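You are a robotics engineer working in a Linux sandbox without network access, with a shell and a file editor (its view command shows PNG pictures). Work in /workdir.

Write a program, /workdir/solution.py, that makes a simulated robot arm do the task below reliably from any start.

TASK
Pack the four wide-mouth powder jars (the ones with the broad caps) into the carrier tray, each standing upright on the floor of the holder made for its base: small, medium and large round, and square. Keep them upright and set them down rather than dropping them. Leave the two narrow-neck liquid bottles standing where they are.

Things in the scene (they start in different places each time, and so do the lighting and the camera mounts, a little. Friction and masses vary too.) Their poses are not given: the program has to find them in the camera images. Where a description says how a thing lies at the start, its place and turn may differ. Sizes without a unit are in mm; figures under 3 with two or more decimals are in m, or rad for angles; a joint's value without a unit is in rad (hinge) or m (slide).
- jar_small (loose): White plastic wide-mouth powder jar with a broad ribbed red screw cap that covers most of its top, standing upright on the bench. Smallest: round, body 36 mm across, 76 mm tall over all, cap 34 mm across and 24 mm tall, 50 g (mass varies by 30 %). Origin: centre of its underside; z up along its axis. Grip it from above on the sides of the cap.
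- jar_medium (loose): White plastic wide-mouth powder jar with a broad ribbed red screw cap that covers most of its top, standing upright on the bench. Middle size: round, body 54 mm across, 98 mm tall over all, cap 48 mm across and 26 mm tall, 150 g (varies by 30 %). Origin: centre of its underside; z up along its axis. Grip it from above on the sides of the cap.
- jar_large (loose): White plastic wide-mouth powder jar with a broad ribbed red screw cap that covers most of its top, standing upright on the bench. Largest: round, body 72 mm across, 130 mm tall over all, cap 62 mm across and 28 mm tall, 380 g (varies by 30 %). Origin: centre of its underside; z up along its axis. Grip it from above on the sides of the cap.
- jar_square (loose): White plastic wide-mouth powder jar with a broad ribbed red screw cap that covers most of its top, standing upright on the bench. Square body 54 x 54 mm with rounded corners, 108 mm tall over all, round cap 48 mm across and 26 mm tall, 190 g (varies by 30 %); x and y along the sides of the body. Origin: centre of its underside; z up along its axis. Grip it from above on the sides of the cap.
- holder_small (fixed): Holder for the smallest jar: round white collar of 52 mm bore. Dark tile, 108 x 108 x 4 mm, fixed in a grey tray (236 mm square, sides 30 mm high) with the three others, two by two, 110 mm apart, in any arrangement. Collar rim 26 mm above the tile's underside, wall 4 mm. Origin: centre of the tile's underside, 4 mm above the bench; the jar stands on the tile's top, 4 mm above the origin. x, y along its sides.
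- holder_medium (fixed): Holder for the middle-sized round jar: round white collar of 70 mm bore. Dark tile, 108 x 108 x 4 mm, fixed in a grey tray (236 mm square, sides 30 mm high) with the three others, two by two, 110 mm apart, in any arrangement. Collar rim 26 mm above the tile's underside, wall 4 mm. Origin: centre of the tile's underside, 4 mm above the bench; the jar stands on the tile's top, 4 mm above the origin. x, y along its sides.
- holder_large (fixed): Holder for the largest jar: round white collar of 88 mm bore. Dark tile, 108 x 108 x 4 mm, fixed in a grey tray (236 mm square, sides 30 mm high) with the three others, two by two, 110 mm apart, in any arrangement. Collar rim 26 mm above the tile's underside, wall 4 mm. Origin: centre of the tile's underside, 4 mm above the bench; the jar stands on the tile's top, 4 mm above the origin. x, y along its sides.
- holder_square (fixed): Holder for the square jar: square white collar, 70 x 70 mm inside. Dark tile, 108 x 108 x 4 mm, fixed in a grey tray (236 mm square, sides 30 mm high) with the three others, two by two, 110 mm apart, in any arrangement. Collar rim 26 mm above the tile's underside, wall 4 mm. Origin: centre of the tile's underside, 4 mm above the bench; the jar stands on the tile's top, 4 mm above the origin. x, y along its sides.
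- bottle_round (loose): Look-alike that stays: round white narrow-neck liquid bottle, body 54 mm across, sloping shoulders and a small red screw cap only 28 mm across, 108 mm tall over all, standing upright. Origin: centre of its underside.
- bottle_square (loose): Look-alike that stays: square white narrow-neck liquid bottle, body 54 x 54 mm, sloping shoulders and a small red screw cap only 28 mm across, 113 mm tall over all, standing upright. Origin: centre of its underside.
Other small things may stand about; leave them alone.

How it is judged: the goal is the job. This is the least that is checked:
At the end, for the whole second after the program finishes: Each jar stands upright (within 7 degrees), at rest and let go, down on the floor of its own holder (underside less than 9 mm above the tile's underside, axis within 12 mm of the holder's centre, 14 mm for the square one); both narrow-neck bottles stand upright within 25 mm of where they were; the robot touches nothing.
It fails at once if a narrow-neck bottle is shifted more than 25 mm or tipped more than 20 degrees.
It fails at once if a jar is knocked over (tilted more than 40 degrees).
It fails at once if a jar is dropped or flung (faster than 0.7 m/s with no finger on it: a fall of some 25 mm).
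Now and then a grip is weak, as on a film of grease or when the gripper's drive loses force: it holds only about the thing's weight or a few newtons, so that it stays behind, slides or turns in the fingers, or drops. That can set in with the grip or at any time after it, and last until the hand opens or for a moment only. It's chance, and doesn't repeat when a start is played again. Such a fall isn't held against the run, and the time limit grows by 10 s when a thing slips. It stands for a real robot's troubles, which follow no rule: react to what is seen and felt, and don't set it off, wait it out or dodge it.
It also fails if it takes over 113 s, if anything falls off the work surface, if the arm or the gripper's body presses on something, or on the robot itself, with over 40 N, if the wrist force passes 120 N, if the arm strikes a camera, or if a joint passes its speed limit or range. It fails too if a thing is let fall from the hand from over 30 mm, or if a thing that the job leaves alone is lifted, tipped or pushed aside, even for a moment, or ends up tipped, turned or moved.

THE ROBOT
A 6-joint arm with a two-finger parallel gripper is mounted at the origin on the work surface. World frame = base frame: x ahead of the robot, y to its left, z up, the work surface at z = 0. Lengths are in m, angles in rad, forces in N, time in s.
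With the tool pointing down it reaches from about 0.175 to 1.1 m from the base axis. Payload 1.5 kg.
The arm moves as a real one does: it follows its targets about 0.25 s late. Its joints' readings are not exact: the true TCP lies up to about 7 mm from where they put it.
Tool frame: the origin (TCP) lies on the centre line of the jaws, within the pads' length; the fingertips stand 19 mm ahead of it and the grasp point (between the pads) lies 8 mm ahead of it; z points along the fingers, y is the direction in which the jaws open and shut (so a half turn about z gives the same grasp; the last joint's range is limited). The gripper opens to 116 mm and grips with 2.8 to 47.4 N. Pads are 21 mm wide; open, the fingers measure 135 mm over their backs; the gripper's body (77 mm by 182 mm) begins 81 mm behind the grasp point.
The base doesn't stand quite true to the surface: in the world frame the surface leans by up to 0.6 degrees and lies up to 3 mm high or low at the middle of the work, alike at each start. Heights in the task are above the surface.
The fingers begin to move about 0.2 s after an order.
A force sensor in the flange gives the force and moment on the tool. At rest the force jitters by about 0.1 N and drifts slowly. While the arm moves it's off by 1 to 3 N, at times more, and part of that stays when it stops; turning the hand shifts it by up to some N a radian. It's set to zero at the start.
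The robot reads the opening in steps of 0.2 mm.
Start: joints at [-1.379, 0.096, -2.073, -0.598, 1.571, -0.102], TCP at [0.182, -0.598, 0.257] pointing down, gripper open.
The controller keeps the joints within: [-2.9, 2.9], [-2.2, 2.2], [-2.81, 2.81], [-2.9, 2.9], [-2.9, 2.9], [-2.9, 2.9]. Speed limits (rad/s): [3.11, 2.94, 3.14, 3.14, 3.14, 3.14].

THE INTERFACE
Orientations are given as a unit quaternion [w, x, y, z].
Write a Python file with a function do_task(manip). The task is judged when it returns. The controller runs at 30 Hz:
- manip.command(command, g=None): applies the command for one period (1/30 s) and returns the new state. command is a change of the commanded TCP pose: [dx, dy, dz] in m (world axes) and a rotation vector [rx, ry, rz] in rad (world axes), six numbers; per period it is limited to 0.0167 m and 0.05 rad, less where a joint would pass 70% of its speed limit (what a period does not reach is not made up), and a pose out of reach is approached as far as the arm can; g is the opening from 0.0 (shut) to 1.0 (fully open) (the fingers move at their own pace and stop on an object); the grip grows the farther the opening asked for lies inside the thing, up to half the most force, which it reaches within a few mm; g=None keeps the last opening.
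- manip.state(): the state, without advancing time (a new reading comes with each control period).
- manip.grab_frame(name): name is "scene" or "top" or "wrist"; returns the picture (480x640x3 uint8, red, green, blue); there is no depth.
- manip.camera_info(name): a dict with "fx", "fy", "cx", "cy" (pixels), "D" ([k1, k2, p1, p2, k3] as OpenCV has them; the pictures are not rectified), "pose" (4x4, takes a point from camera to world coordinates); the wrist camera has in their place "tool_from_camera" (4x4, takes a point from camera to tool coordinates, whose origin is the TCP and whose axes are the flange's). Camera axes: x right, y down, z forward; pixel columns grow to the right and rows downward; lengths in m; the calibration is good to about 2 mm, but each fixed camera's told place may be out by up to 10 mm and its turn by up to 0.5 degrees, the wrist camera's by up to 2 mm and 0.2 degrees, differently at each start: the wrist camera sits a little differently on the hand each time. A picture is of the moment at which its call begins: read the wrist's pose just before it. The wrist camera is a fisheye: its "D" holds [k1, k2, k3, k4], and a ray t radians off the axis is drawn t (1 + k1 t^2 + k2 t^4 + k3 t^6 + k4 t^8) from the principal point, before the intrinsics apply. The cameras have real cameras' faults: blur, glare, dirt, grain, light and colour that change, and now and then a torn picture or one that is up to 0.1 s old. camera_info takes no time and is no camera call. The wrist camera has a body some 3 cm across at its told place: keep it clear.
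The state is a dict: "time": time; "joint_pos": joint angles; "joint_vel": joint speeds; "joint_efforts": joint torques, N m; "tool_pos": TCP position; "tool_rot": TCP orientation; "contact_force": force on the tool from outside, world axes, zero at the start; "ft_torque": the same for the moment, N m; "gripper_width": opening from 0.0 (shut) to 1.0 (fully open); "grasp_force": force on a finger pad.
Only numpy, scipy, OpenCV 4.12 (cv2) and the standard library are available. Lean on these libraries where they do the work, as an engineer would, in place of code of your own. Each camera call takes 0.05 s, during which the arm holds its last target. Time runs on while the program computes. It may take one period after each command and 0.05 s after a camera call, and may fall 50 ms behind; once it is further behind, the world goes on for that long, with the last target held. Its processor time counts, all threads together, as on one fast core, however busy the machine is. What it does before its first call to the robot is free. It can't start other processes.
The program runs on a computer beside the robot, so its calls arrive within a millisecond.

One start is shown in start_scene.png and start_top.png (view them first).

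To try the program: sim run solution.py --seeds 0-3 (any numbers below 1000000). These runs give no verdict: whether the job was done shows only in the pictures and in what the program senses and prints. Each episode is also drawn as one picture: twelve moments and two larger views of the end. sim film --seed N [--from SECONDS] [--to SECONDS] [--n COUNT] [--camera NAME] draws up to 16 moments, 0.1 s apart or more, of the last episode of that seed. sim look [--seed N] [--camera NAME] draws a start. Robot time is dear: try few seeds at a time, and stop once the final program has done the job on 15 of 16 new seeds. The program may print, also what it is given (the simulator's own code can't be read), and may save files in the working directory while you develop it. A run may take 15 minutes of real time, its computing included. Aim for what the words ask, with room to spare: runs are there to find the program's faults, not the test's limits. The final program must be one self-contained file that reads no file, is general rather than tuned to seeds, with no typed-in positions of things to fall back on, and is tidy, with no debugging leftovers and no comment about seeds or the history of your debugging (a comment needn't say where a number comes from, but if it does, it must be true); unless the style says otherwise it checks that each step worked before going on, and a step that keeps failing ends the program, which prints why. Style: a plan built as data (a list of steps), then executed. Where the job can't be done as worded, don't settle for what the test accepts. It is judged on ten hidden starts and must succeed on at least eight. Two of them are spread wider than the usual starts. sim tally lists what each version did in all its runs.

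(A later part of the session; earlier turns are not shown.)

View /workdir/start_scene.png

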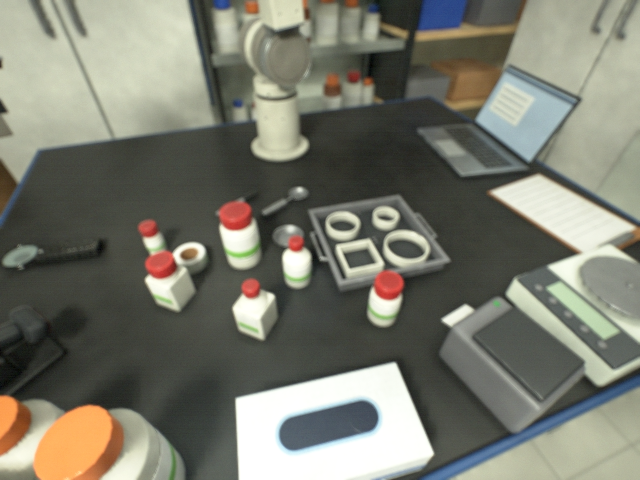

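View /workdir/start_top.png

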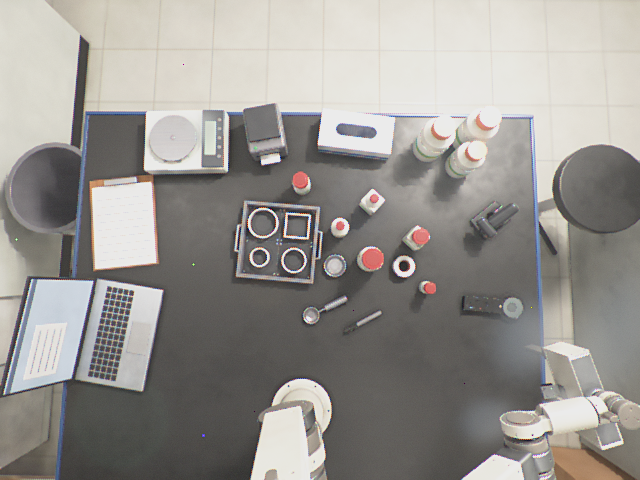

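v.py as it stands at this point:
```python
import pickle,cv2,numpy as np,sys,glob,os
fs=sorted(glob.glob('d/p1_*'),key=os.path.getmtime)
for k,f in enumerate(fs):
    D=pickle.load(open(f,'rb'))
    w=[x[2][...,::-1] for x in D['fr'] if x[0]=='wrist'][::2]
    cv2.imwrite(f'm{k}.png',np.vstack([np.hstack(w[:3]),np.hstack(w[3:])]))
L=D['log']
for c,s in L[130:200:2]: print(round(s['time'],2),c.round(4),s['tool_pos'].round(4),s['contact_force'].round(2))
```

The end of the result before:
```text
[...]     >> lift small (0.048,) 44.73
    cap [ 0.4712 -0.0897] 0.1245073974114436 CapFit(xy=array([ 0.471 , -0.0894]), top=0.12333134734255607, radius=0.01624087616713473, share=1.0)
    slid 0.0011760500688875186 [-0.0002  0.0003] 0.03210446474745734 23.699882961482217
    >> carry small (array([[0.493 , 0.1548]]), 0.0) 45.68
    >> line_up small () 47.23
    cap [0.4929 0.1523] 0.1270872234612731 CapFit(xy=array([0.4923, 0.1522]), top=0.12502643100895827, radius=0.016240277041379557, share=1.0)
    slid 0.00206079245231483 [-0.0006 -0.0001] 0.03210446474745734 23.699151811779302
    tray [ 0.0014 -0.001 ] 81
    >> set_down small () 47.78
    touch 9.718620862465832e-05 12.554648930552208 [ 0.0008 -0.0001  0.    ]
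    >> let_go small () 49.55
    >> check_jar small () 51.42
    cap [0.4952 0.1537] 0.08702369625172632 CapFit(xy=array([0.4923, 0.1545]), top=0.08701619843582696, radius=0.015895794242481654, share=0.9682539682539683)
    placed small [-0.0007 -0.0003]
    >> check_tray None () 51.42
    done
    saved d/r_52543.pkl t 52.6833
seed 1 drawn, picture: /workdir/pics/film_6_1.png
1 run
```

View /workdir/pics/film_6_1.png

```bash
cd /workdir; cat > v.py <<'E'
import pickle,cv2,numpy as np,sys
D=pickle.load(open(sys.argv[1],'rb'))
a,b=float(sys.argv[2]),float(sys.argv[3])
w=[]
for n,s,im in D['fr']:
    if a<=s['time']<=b:
        im=im[...,::-1].copy();cv2.putText(im,'%.2f'%s['time'],(10,470),0,1,(0,255,255),2);w.append(cv2.resize(im,(480,360)))
w=w[:20]
while len(w)%4:w.append(w[0]*0)
if w: cv2.imwrite('m.png',np.vstack([np.hstack(w[i:i+4]) for i in range(0,len(w),4)]))
if len(sys.argv)>4:
  for c,g,s in D['log'][::int(sys.argv[4])]:
    if a<=s['time']<=b: print('%.2f'%s['time'],np.round(np.array(c[:3])*1000,1),(s['tool_pos']*1000).round(1),s['contact_force'].round(1),s['ft_torque'].round(2),round(s['gripper_width']*116,1),round(s['grasp_force'],1))
E
python3 v.py d/r_52543.pkl 15.8 18.4 1; python3 v.py d/r_52543.pkl 7 53
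```

View /workdir/m.png

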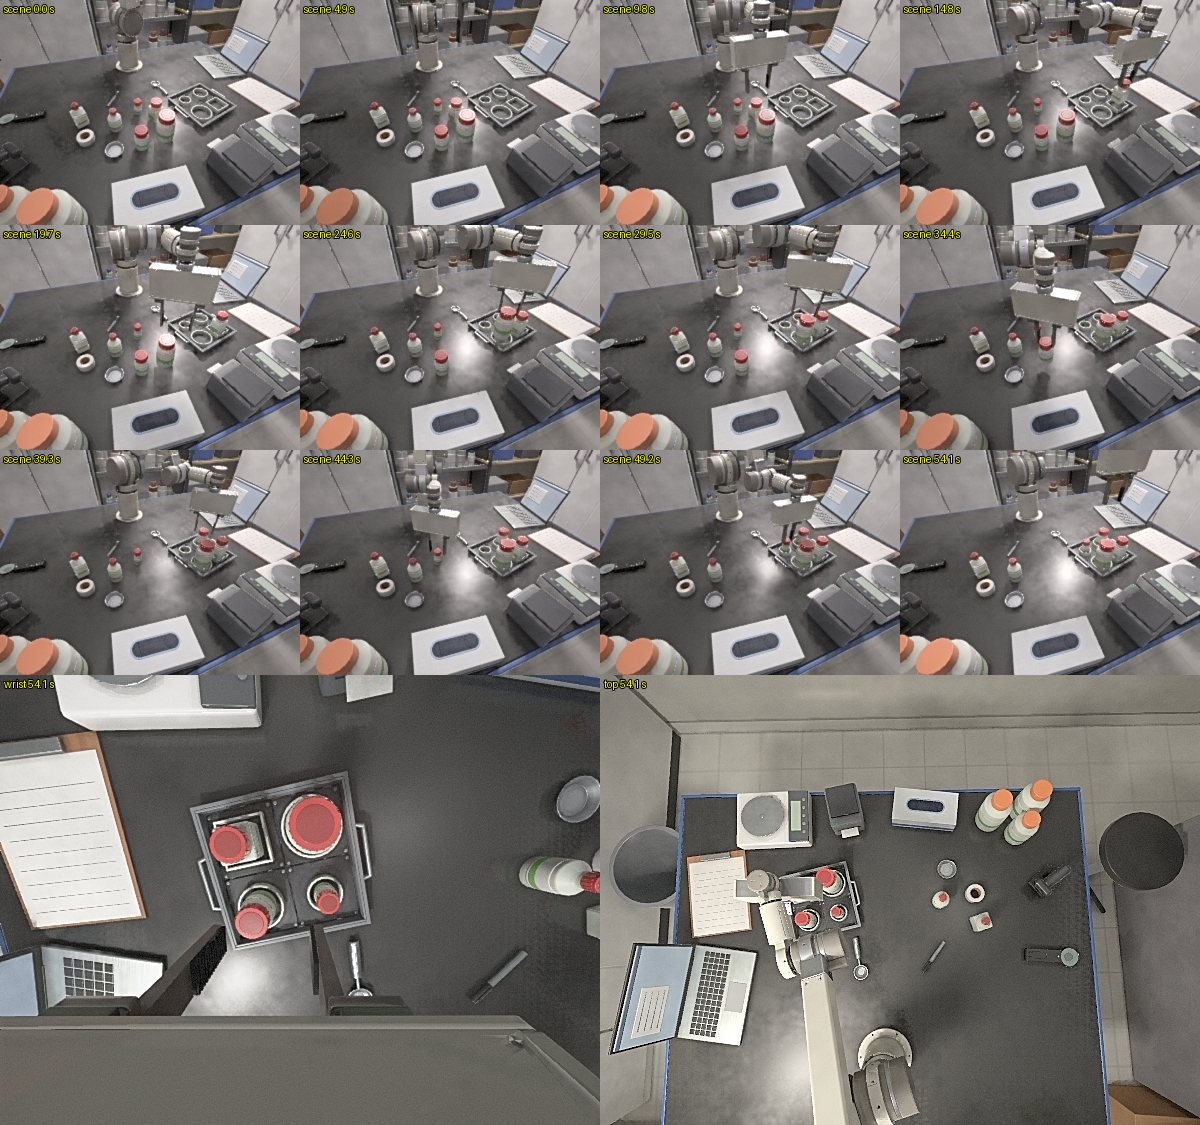

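```text
15.80 [ 0.   0.  -0.7] [578.9 286.6 139.1] [ 2.5  7.4 -2.5] [ 0.06 -0.03  0.14] 46.2 23.7
15.83 [ 0.   0.  -0.5] [578.4 286.4 137. ] [ 2.3  7.2 -2.2] [ 0.04 -0.02  0.13] 46.2 23.7
15.87 [ 0.   0.  -0.2] [577.9 286.2 135.1] [ 1.9  6.8 -2.1] [ 0.04 -0.01  0.12] 46.2 23.7
15.90 [ 0.   0.  -0.5] [577.4 286.  133.4] [ 2.2  7.3 -2.7] [ 0.02 -0.    0.14] 46.2 23.7
15.93 [ 0.   0.  -0.5] [577.  285.8 131.9] [ 2.2  7.5 -1.9] [ 0.03 -0.02  0.14] 46.2 23.7
15.97 [ 0.   0.  -0.5] [576.8 285.7 130.6] [ 2.   7.2 -1.8] [ 0.04 -0.01  0.13] 46.2 23.7
16.00 [ 0.   0.  -0.5] [576.6 285.7 129.6] [ 2.2  6.8 -2. ] [ 0.02 -0.01  0.13] 46.2 23.7
16.03 [ 0.   0.  -0.5] [576.6 285.7 128.8] [ 1.6  7.  -2. ] [ 0.02 -0.02  0.11] 46.2 23.7
16.07 [ 0.   0.  -0.5] [576.6 285.7 128.2] [ 1.9  7.1 -2.1] [ 0.04 -0.03  0.11] 46.2 23.7
16.10 [ 0.   0.  -0.5] [576.6 285.7 127.6] [ 2.2  6.9 -1.8] [ 0.04 -0.03  0.14] 46.2 23.7
16.13 [ 0.   0.  -0.5] [576.7 285.7 127.1] [ 1.9  7.1 -2. ] [ 0.04 -0.02  0.12] 46.2 23.7
16.17 [ 0.   0.  -0.5] [576.7 285.7 126.5] [ 2.3  7.5 -1.6] [ 0.04 -0.02  0.13] 46.2 23.7
16.20 [ 0.   0.  -0.5] [576.7 285.7 126. ] [ 1.8  7.3 -1.8] [ 0.04 -0.02  0.14] 46.2 23.7
16.23 [ 0.   0.  -0.5] [576.7 285.7 125.5] [ 2.2  7.4 -1.8] [ 0.03 -0.01  0.13] 46.2 23.7
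16.27 [ 0.   0.  -0.5] [576.6 285.7 124.9] [ 2.1  7.7 -1.9] [ 0.04 -0.02  0.12] 46.2 23.7
16.30 [ 0.   0.  -0.5] [576.6 285.7 124.3] [ 2.2  7.7 -1.9] [ 0.03 -0.01  0.13] 46.2 23.7
16.33 [ 0.   0.  -0.5] [576.6 285.7 123.8] [ 2.3  7.4 -1.7] [ 0.03 -0.03  0.13] 46.2 23.7
16.37 [ 0.   0.  -0.5] [576.5 285.7 123.2] [ 2.1  7.1 -1.9] [ 0.04 -0.02  0.14] 46.2 23.7
16.40 [ 0.   0.  -0.5] [576.5 285.6 122.6] [ 2.3  7.1 -1.9] [ 0.03 -0.02  0.13] 46.2 23.7
16.43 [ 0.   0.  -0.5] [576.5 285.6 122.1] [ 2.3  7.2 -1.7] [ 0.04 -0.03  0.11] 46.2 23.7
16.47 [ 0.   0.  -0.5] [576.5 285.6 121.5] [ 2.3  7.3 -2. ] [ 0.05 -0.02  0.13] 46.2 23.7
16.50 [ 0.   0.  -0.5] [576.4 285.6 121. ] [ 2.2  7.2 -2. ] [ 0.03 -0.01  0.13] 46.2 23.7
16.53 [ 0.   0.  -0.5] [576.4 285.6 120.5] [ 2.1  7.6 -2. ] [ 0.05 -0.02  0.13] 46.2 23.7
16.57 [ 0.   0.  -0.5] [576.4 285.6 119.9] [ 2.   7.3 -2. ] [ 0.04 -0.02  0.13] 46.2 23.7
16.60 [ 0.   0.  -0.5] [576.4 285.6 119.4] [ 2.2  7.4 -2. ] [ 0.03 -0.02  0.13] 46.2 23.7
16.63 [ 0.   0.  -0.5] [576.4 285.6 118.9] [ 2.3  7.5 -2. ] [ 0.04 -0.01  0.13] 46.2 23.7
16.67 [ 0.   0.  -0.5] [576.4 285.6 118.4] [ 2.2  7.2 -1.8] [ 0.02 -0.03  0.13] 46.2 23.7
16.70 [ 0.   0.  -0.5] [576.7 285.7 118.3] [-0.9  6.8  7.6] [-0.26  0.55  0.09] 46.2 23.7
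16.73 [0.  0.  4.8] [577.2 285.9 118.3] [-1.1  6.4  9.7] [-0.43  0.68  0.05] 46.2 23.7
16.77 [0 0 0] [577.5 286.  118.3] [-2.1  6.3 12.2] [-0.45  0.87  0.04] 46.2 23.7
16.80 [0 0 0] [577.6 286.  118.3] [-1.8  5.9 11.5] [-0.57  0.83  0.04] 46.2 23.7
16.83 [0 0 0] [577.6 286.  118.3] [-1.8  5.8 11.1] [-0.57  0.83  0.03] 46.2 23.7
16.87 [0 0 0] [577.6 286.  118.3] [-1.7  5.8 11.5] [-0.57  0.84  0.04] 46.2 23.7
16.90 [0 0 0] [577.6 286.  118.3] [-1.7  5.9 11.4] [-0.57  0.84  0.02] 46.2 23.7
16.93 [0 0 0] [577.6 286.  118.3] [-1.7  5.9 11.3] [-0.57  0.86  0.04] 46.2 23.7
16.97 [0 0 0] [577.3 286.  118. ] [ 1.4  7.4 -0.4] [0.09 0.04 0.13] 47.7 0.0
17.00 [0 0 0] [577.5 286.  118.2] [2.7 7.6 1.6] [ 0.08 -0.07  0.13] 50.5 0.0
17.03 [0 0 0] [577.4 286.  118. ] [ 2.   6.8 -0.4] [0.02 0.01 0.12] 54.1 0.0
17.07 [0 0 0] [577.5 286.  118.2] [2.2 7.2 0.6] [ 0.05 -0.04  0.13] 58.1 0.0
17.10 [0 0 0] [577.4 286.  118.1] [2.1 7.3 0.2] [ 0.03 -0.01  0.13] 62.5 0.0
17.13 [0 0 0] [577.2 285.9 118. ] [1.9 7.3 0.5] [ 0.03 -0.02  0.12] 66.7 0.0
17.17 [0 0 0] [577.  285.8 117.8] [2.1 7.2 0.4] [ 0.04 -0.01  0.13] 70.9 0.0
17.20 [0 0 0] [576.8 285.7 117.6] [ 2.3  7.4 -0.1] [ 0.03 -0.02  0.13] 73.5 0.0
17.23 [0.  0.  0.7] [576.6 285.7 117.4] [2.3 7.4 0.4] [ 0.04 -0.02  0.14] 74.7 0.0
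17.27 [0.  0.  1.9] [576.5 285.6 117.3] [2.3 7.3 0.1] [ 0.03 -0.02  0.12] 75.4 0.0
17.30 [0.  0.  2.8] [576.3 285.6 117.2] [2.1 7.5 0.2] [ 0.04 -0.02  0.13] 75.6 0.0
17.33 [0.  0.  3.4] [576.1 285.5 117.1] [ 2.   7.3 -0.5] [ 0.04 -0.02  0.12] 75.8 0.0
17.37 [0.  0.  3.7] [575.9 285.4 117.3] [ 2.7  7.1 -0.6] [ 0.04 -0.03  0.15] 76.0 0.0
17.40 [0.  0.  3.7] [575.6 285.3 117.9] [ 2.5  7.1 -0.5] [ 0.03 -0.02  0.12] 76.0 0.0
17.43 [0.  0.  3.4] [575.3 285.2 118.9] [ 2.3  7.4 -0.5] [ 0.06 -0.    0.12] 76.0 0.0
17.47 [0.  0.  2.8] [575.  285.1 120.5] [ 2.8  7.4 -0.5] [ 0.05 -0.03  0.13] 76.0 0.0
17.50 [0.  0.  1.9] [574.7 285.  122.5] [ 2.6  7.4 -0.9] [ 0.05 -0.01  0.13] 76.0 0.0
17.53 [0.  0.  0.7] [574.4 284.8 124.9] [ 2.8  7.7 -0.6] [ 0.05 -0.02  0.13] 76.0 0.0
17.57 [0.  0.  0.7] [574.1 284.7 127.4] [ 2.1  7.5 -0.4] [ 0.06 -0.01  0.13] 76.0 0.0
17.60 [0. 0. 2.] [573.8 284.6 129.9] [2.3 7.4 0.1] [ 0.04 -0.02  0.13] 76.0 0.0
17.63 [0. 0. 3.] [573.6 284.5 132.3] [ 2.1  7.3 -0.2] [ 0.03 -0.01  0.13] 76.0 0.0
17.67 [0.  0.  3.8] [573.3 284.5 134.4] [ 2.   7.2 -0.4] [ 0.04 -0.    0.13] 76.0 0.0
17.70 [0.  0.  4.3] [573.3 284.4 136.6] [ 2.4  8.  -0.9] [0.05 0.   0.13] 76.0 0.0
17.73 [0.  0.  4.7] [573.4 284.5 138.8] [ 2.5  7.9 -0.4] [ 0.03 -0.    0.14] 76.0 0.0
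17.77 [0.  0.  4.8] [573.6 284.6 141.3] [ 1.7  7.4 -0.5] [ 0.05 -0.02  0.13] 76.0 0.0
17.80 [0.  0.  4.7] [574.  284.7 144.1] [ 2.   7.4 -0.5] [ 0.04 -0.01  0.13] 76.0 0.0
17.83 [0.  0.  4.3] [574.3 284.8 147.3] [ 2.3  7.8 -0.5] [ 0.04 -0.03  0.13] 76.0 0.0
17.87 [0.  0.  3.8] [574.7 285.  150.8] [ 3.1  7.4 -0.2] [ 0.05 -0.02  0.14] 76.0 0.0
17.90 [0. 0. 3.] [575.1 285.1 154.6] [ 2.7  7.7 -0.5] [ 0.04 -0.02  0.13] 76.0 0.0
17.93 [0. 0. 2.] [575.4 285.3 158.7] [ 2.4  8.2 -0.4] [ 0.05 -0.03  0.14] 76.0 0.0
17.97 [0.  0.  0.7] [575.8 285.4 162.9] [ 2.8  7.6 -0.4] [ 0.04 -0.02  0.13] 76.0 0.0
18.00 [0 0 0] [576.2 285.5 167.1] [2.3 7.4 0.2] [ 0.05 -0.01  0.13] 76.0 0.0
18.03 [0 0 0] [576.5 285.7 171. ] [2.4 7.8 0. ] [ 0.05 -0.01  0.14] 76.0 0.0
18.07 [0 0 0] [576.8 285.8 174.4] [2.7 7.8 0.7] [ 0.06 -0.01  0.13] 76.0 0.0
18.10 [0 0 0] [577.1 285.9 177.3] [3.  7.3 0.3] [ 0.04 -0.02  0.13] 76.0 0.0
18.13 [0 0 0] [577.2 285.9 179.6] [2.4 7.5 0.3] [ 0.03 -0.02  0.12] 76.0 0.0
18.17 [0 0 0] [577.2 285.9 181.2] [2.2 7.2 0.4] [ 0.04 -0.02  0.12] 76.0 0.0
18.20 [0 0 0] [577.  285.9 182.3] [2.6 7.2 0.4] [ 0.04 -0.01  0.12] 76.0 0.0
18.23 [0 0 0] [576.9 285.8 183. ] [2.2 7.1 0.2] [ 0.04 -0.    0.13] 76.0 0.0
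18.27 [0 0 0] [576.7 285.7 183.5] [ 2.6  7.1 -0.1] [ 0.04 -0.01  0.12] 76.0 0.0
18.30 [0 0 0] [576.5 285.6 183.7] [ 2.5  7.3 -0.2] [ 0.04 -0.01  0.12] 76.0 0.0
18.33 [0 0 0] [576.3 285.6 183.9] [ 2.6  7.1 -0.3] [ 0.04 -0.    0.13] 76.0 0.0
18.37 [0 0 0] [576.2 285.5 184. ] [2.6 7.1 0.1] [ 0.04 -0.02  0.12] 76.0 0.0
18.40 [0 0 0] [576.1 285.5 184.1] [ 2.7  7.1 -0.3] [ 0.04 -0.02  0.14] 76.0 0.0
```

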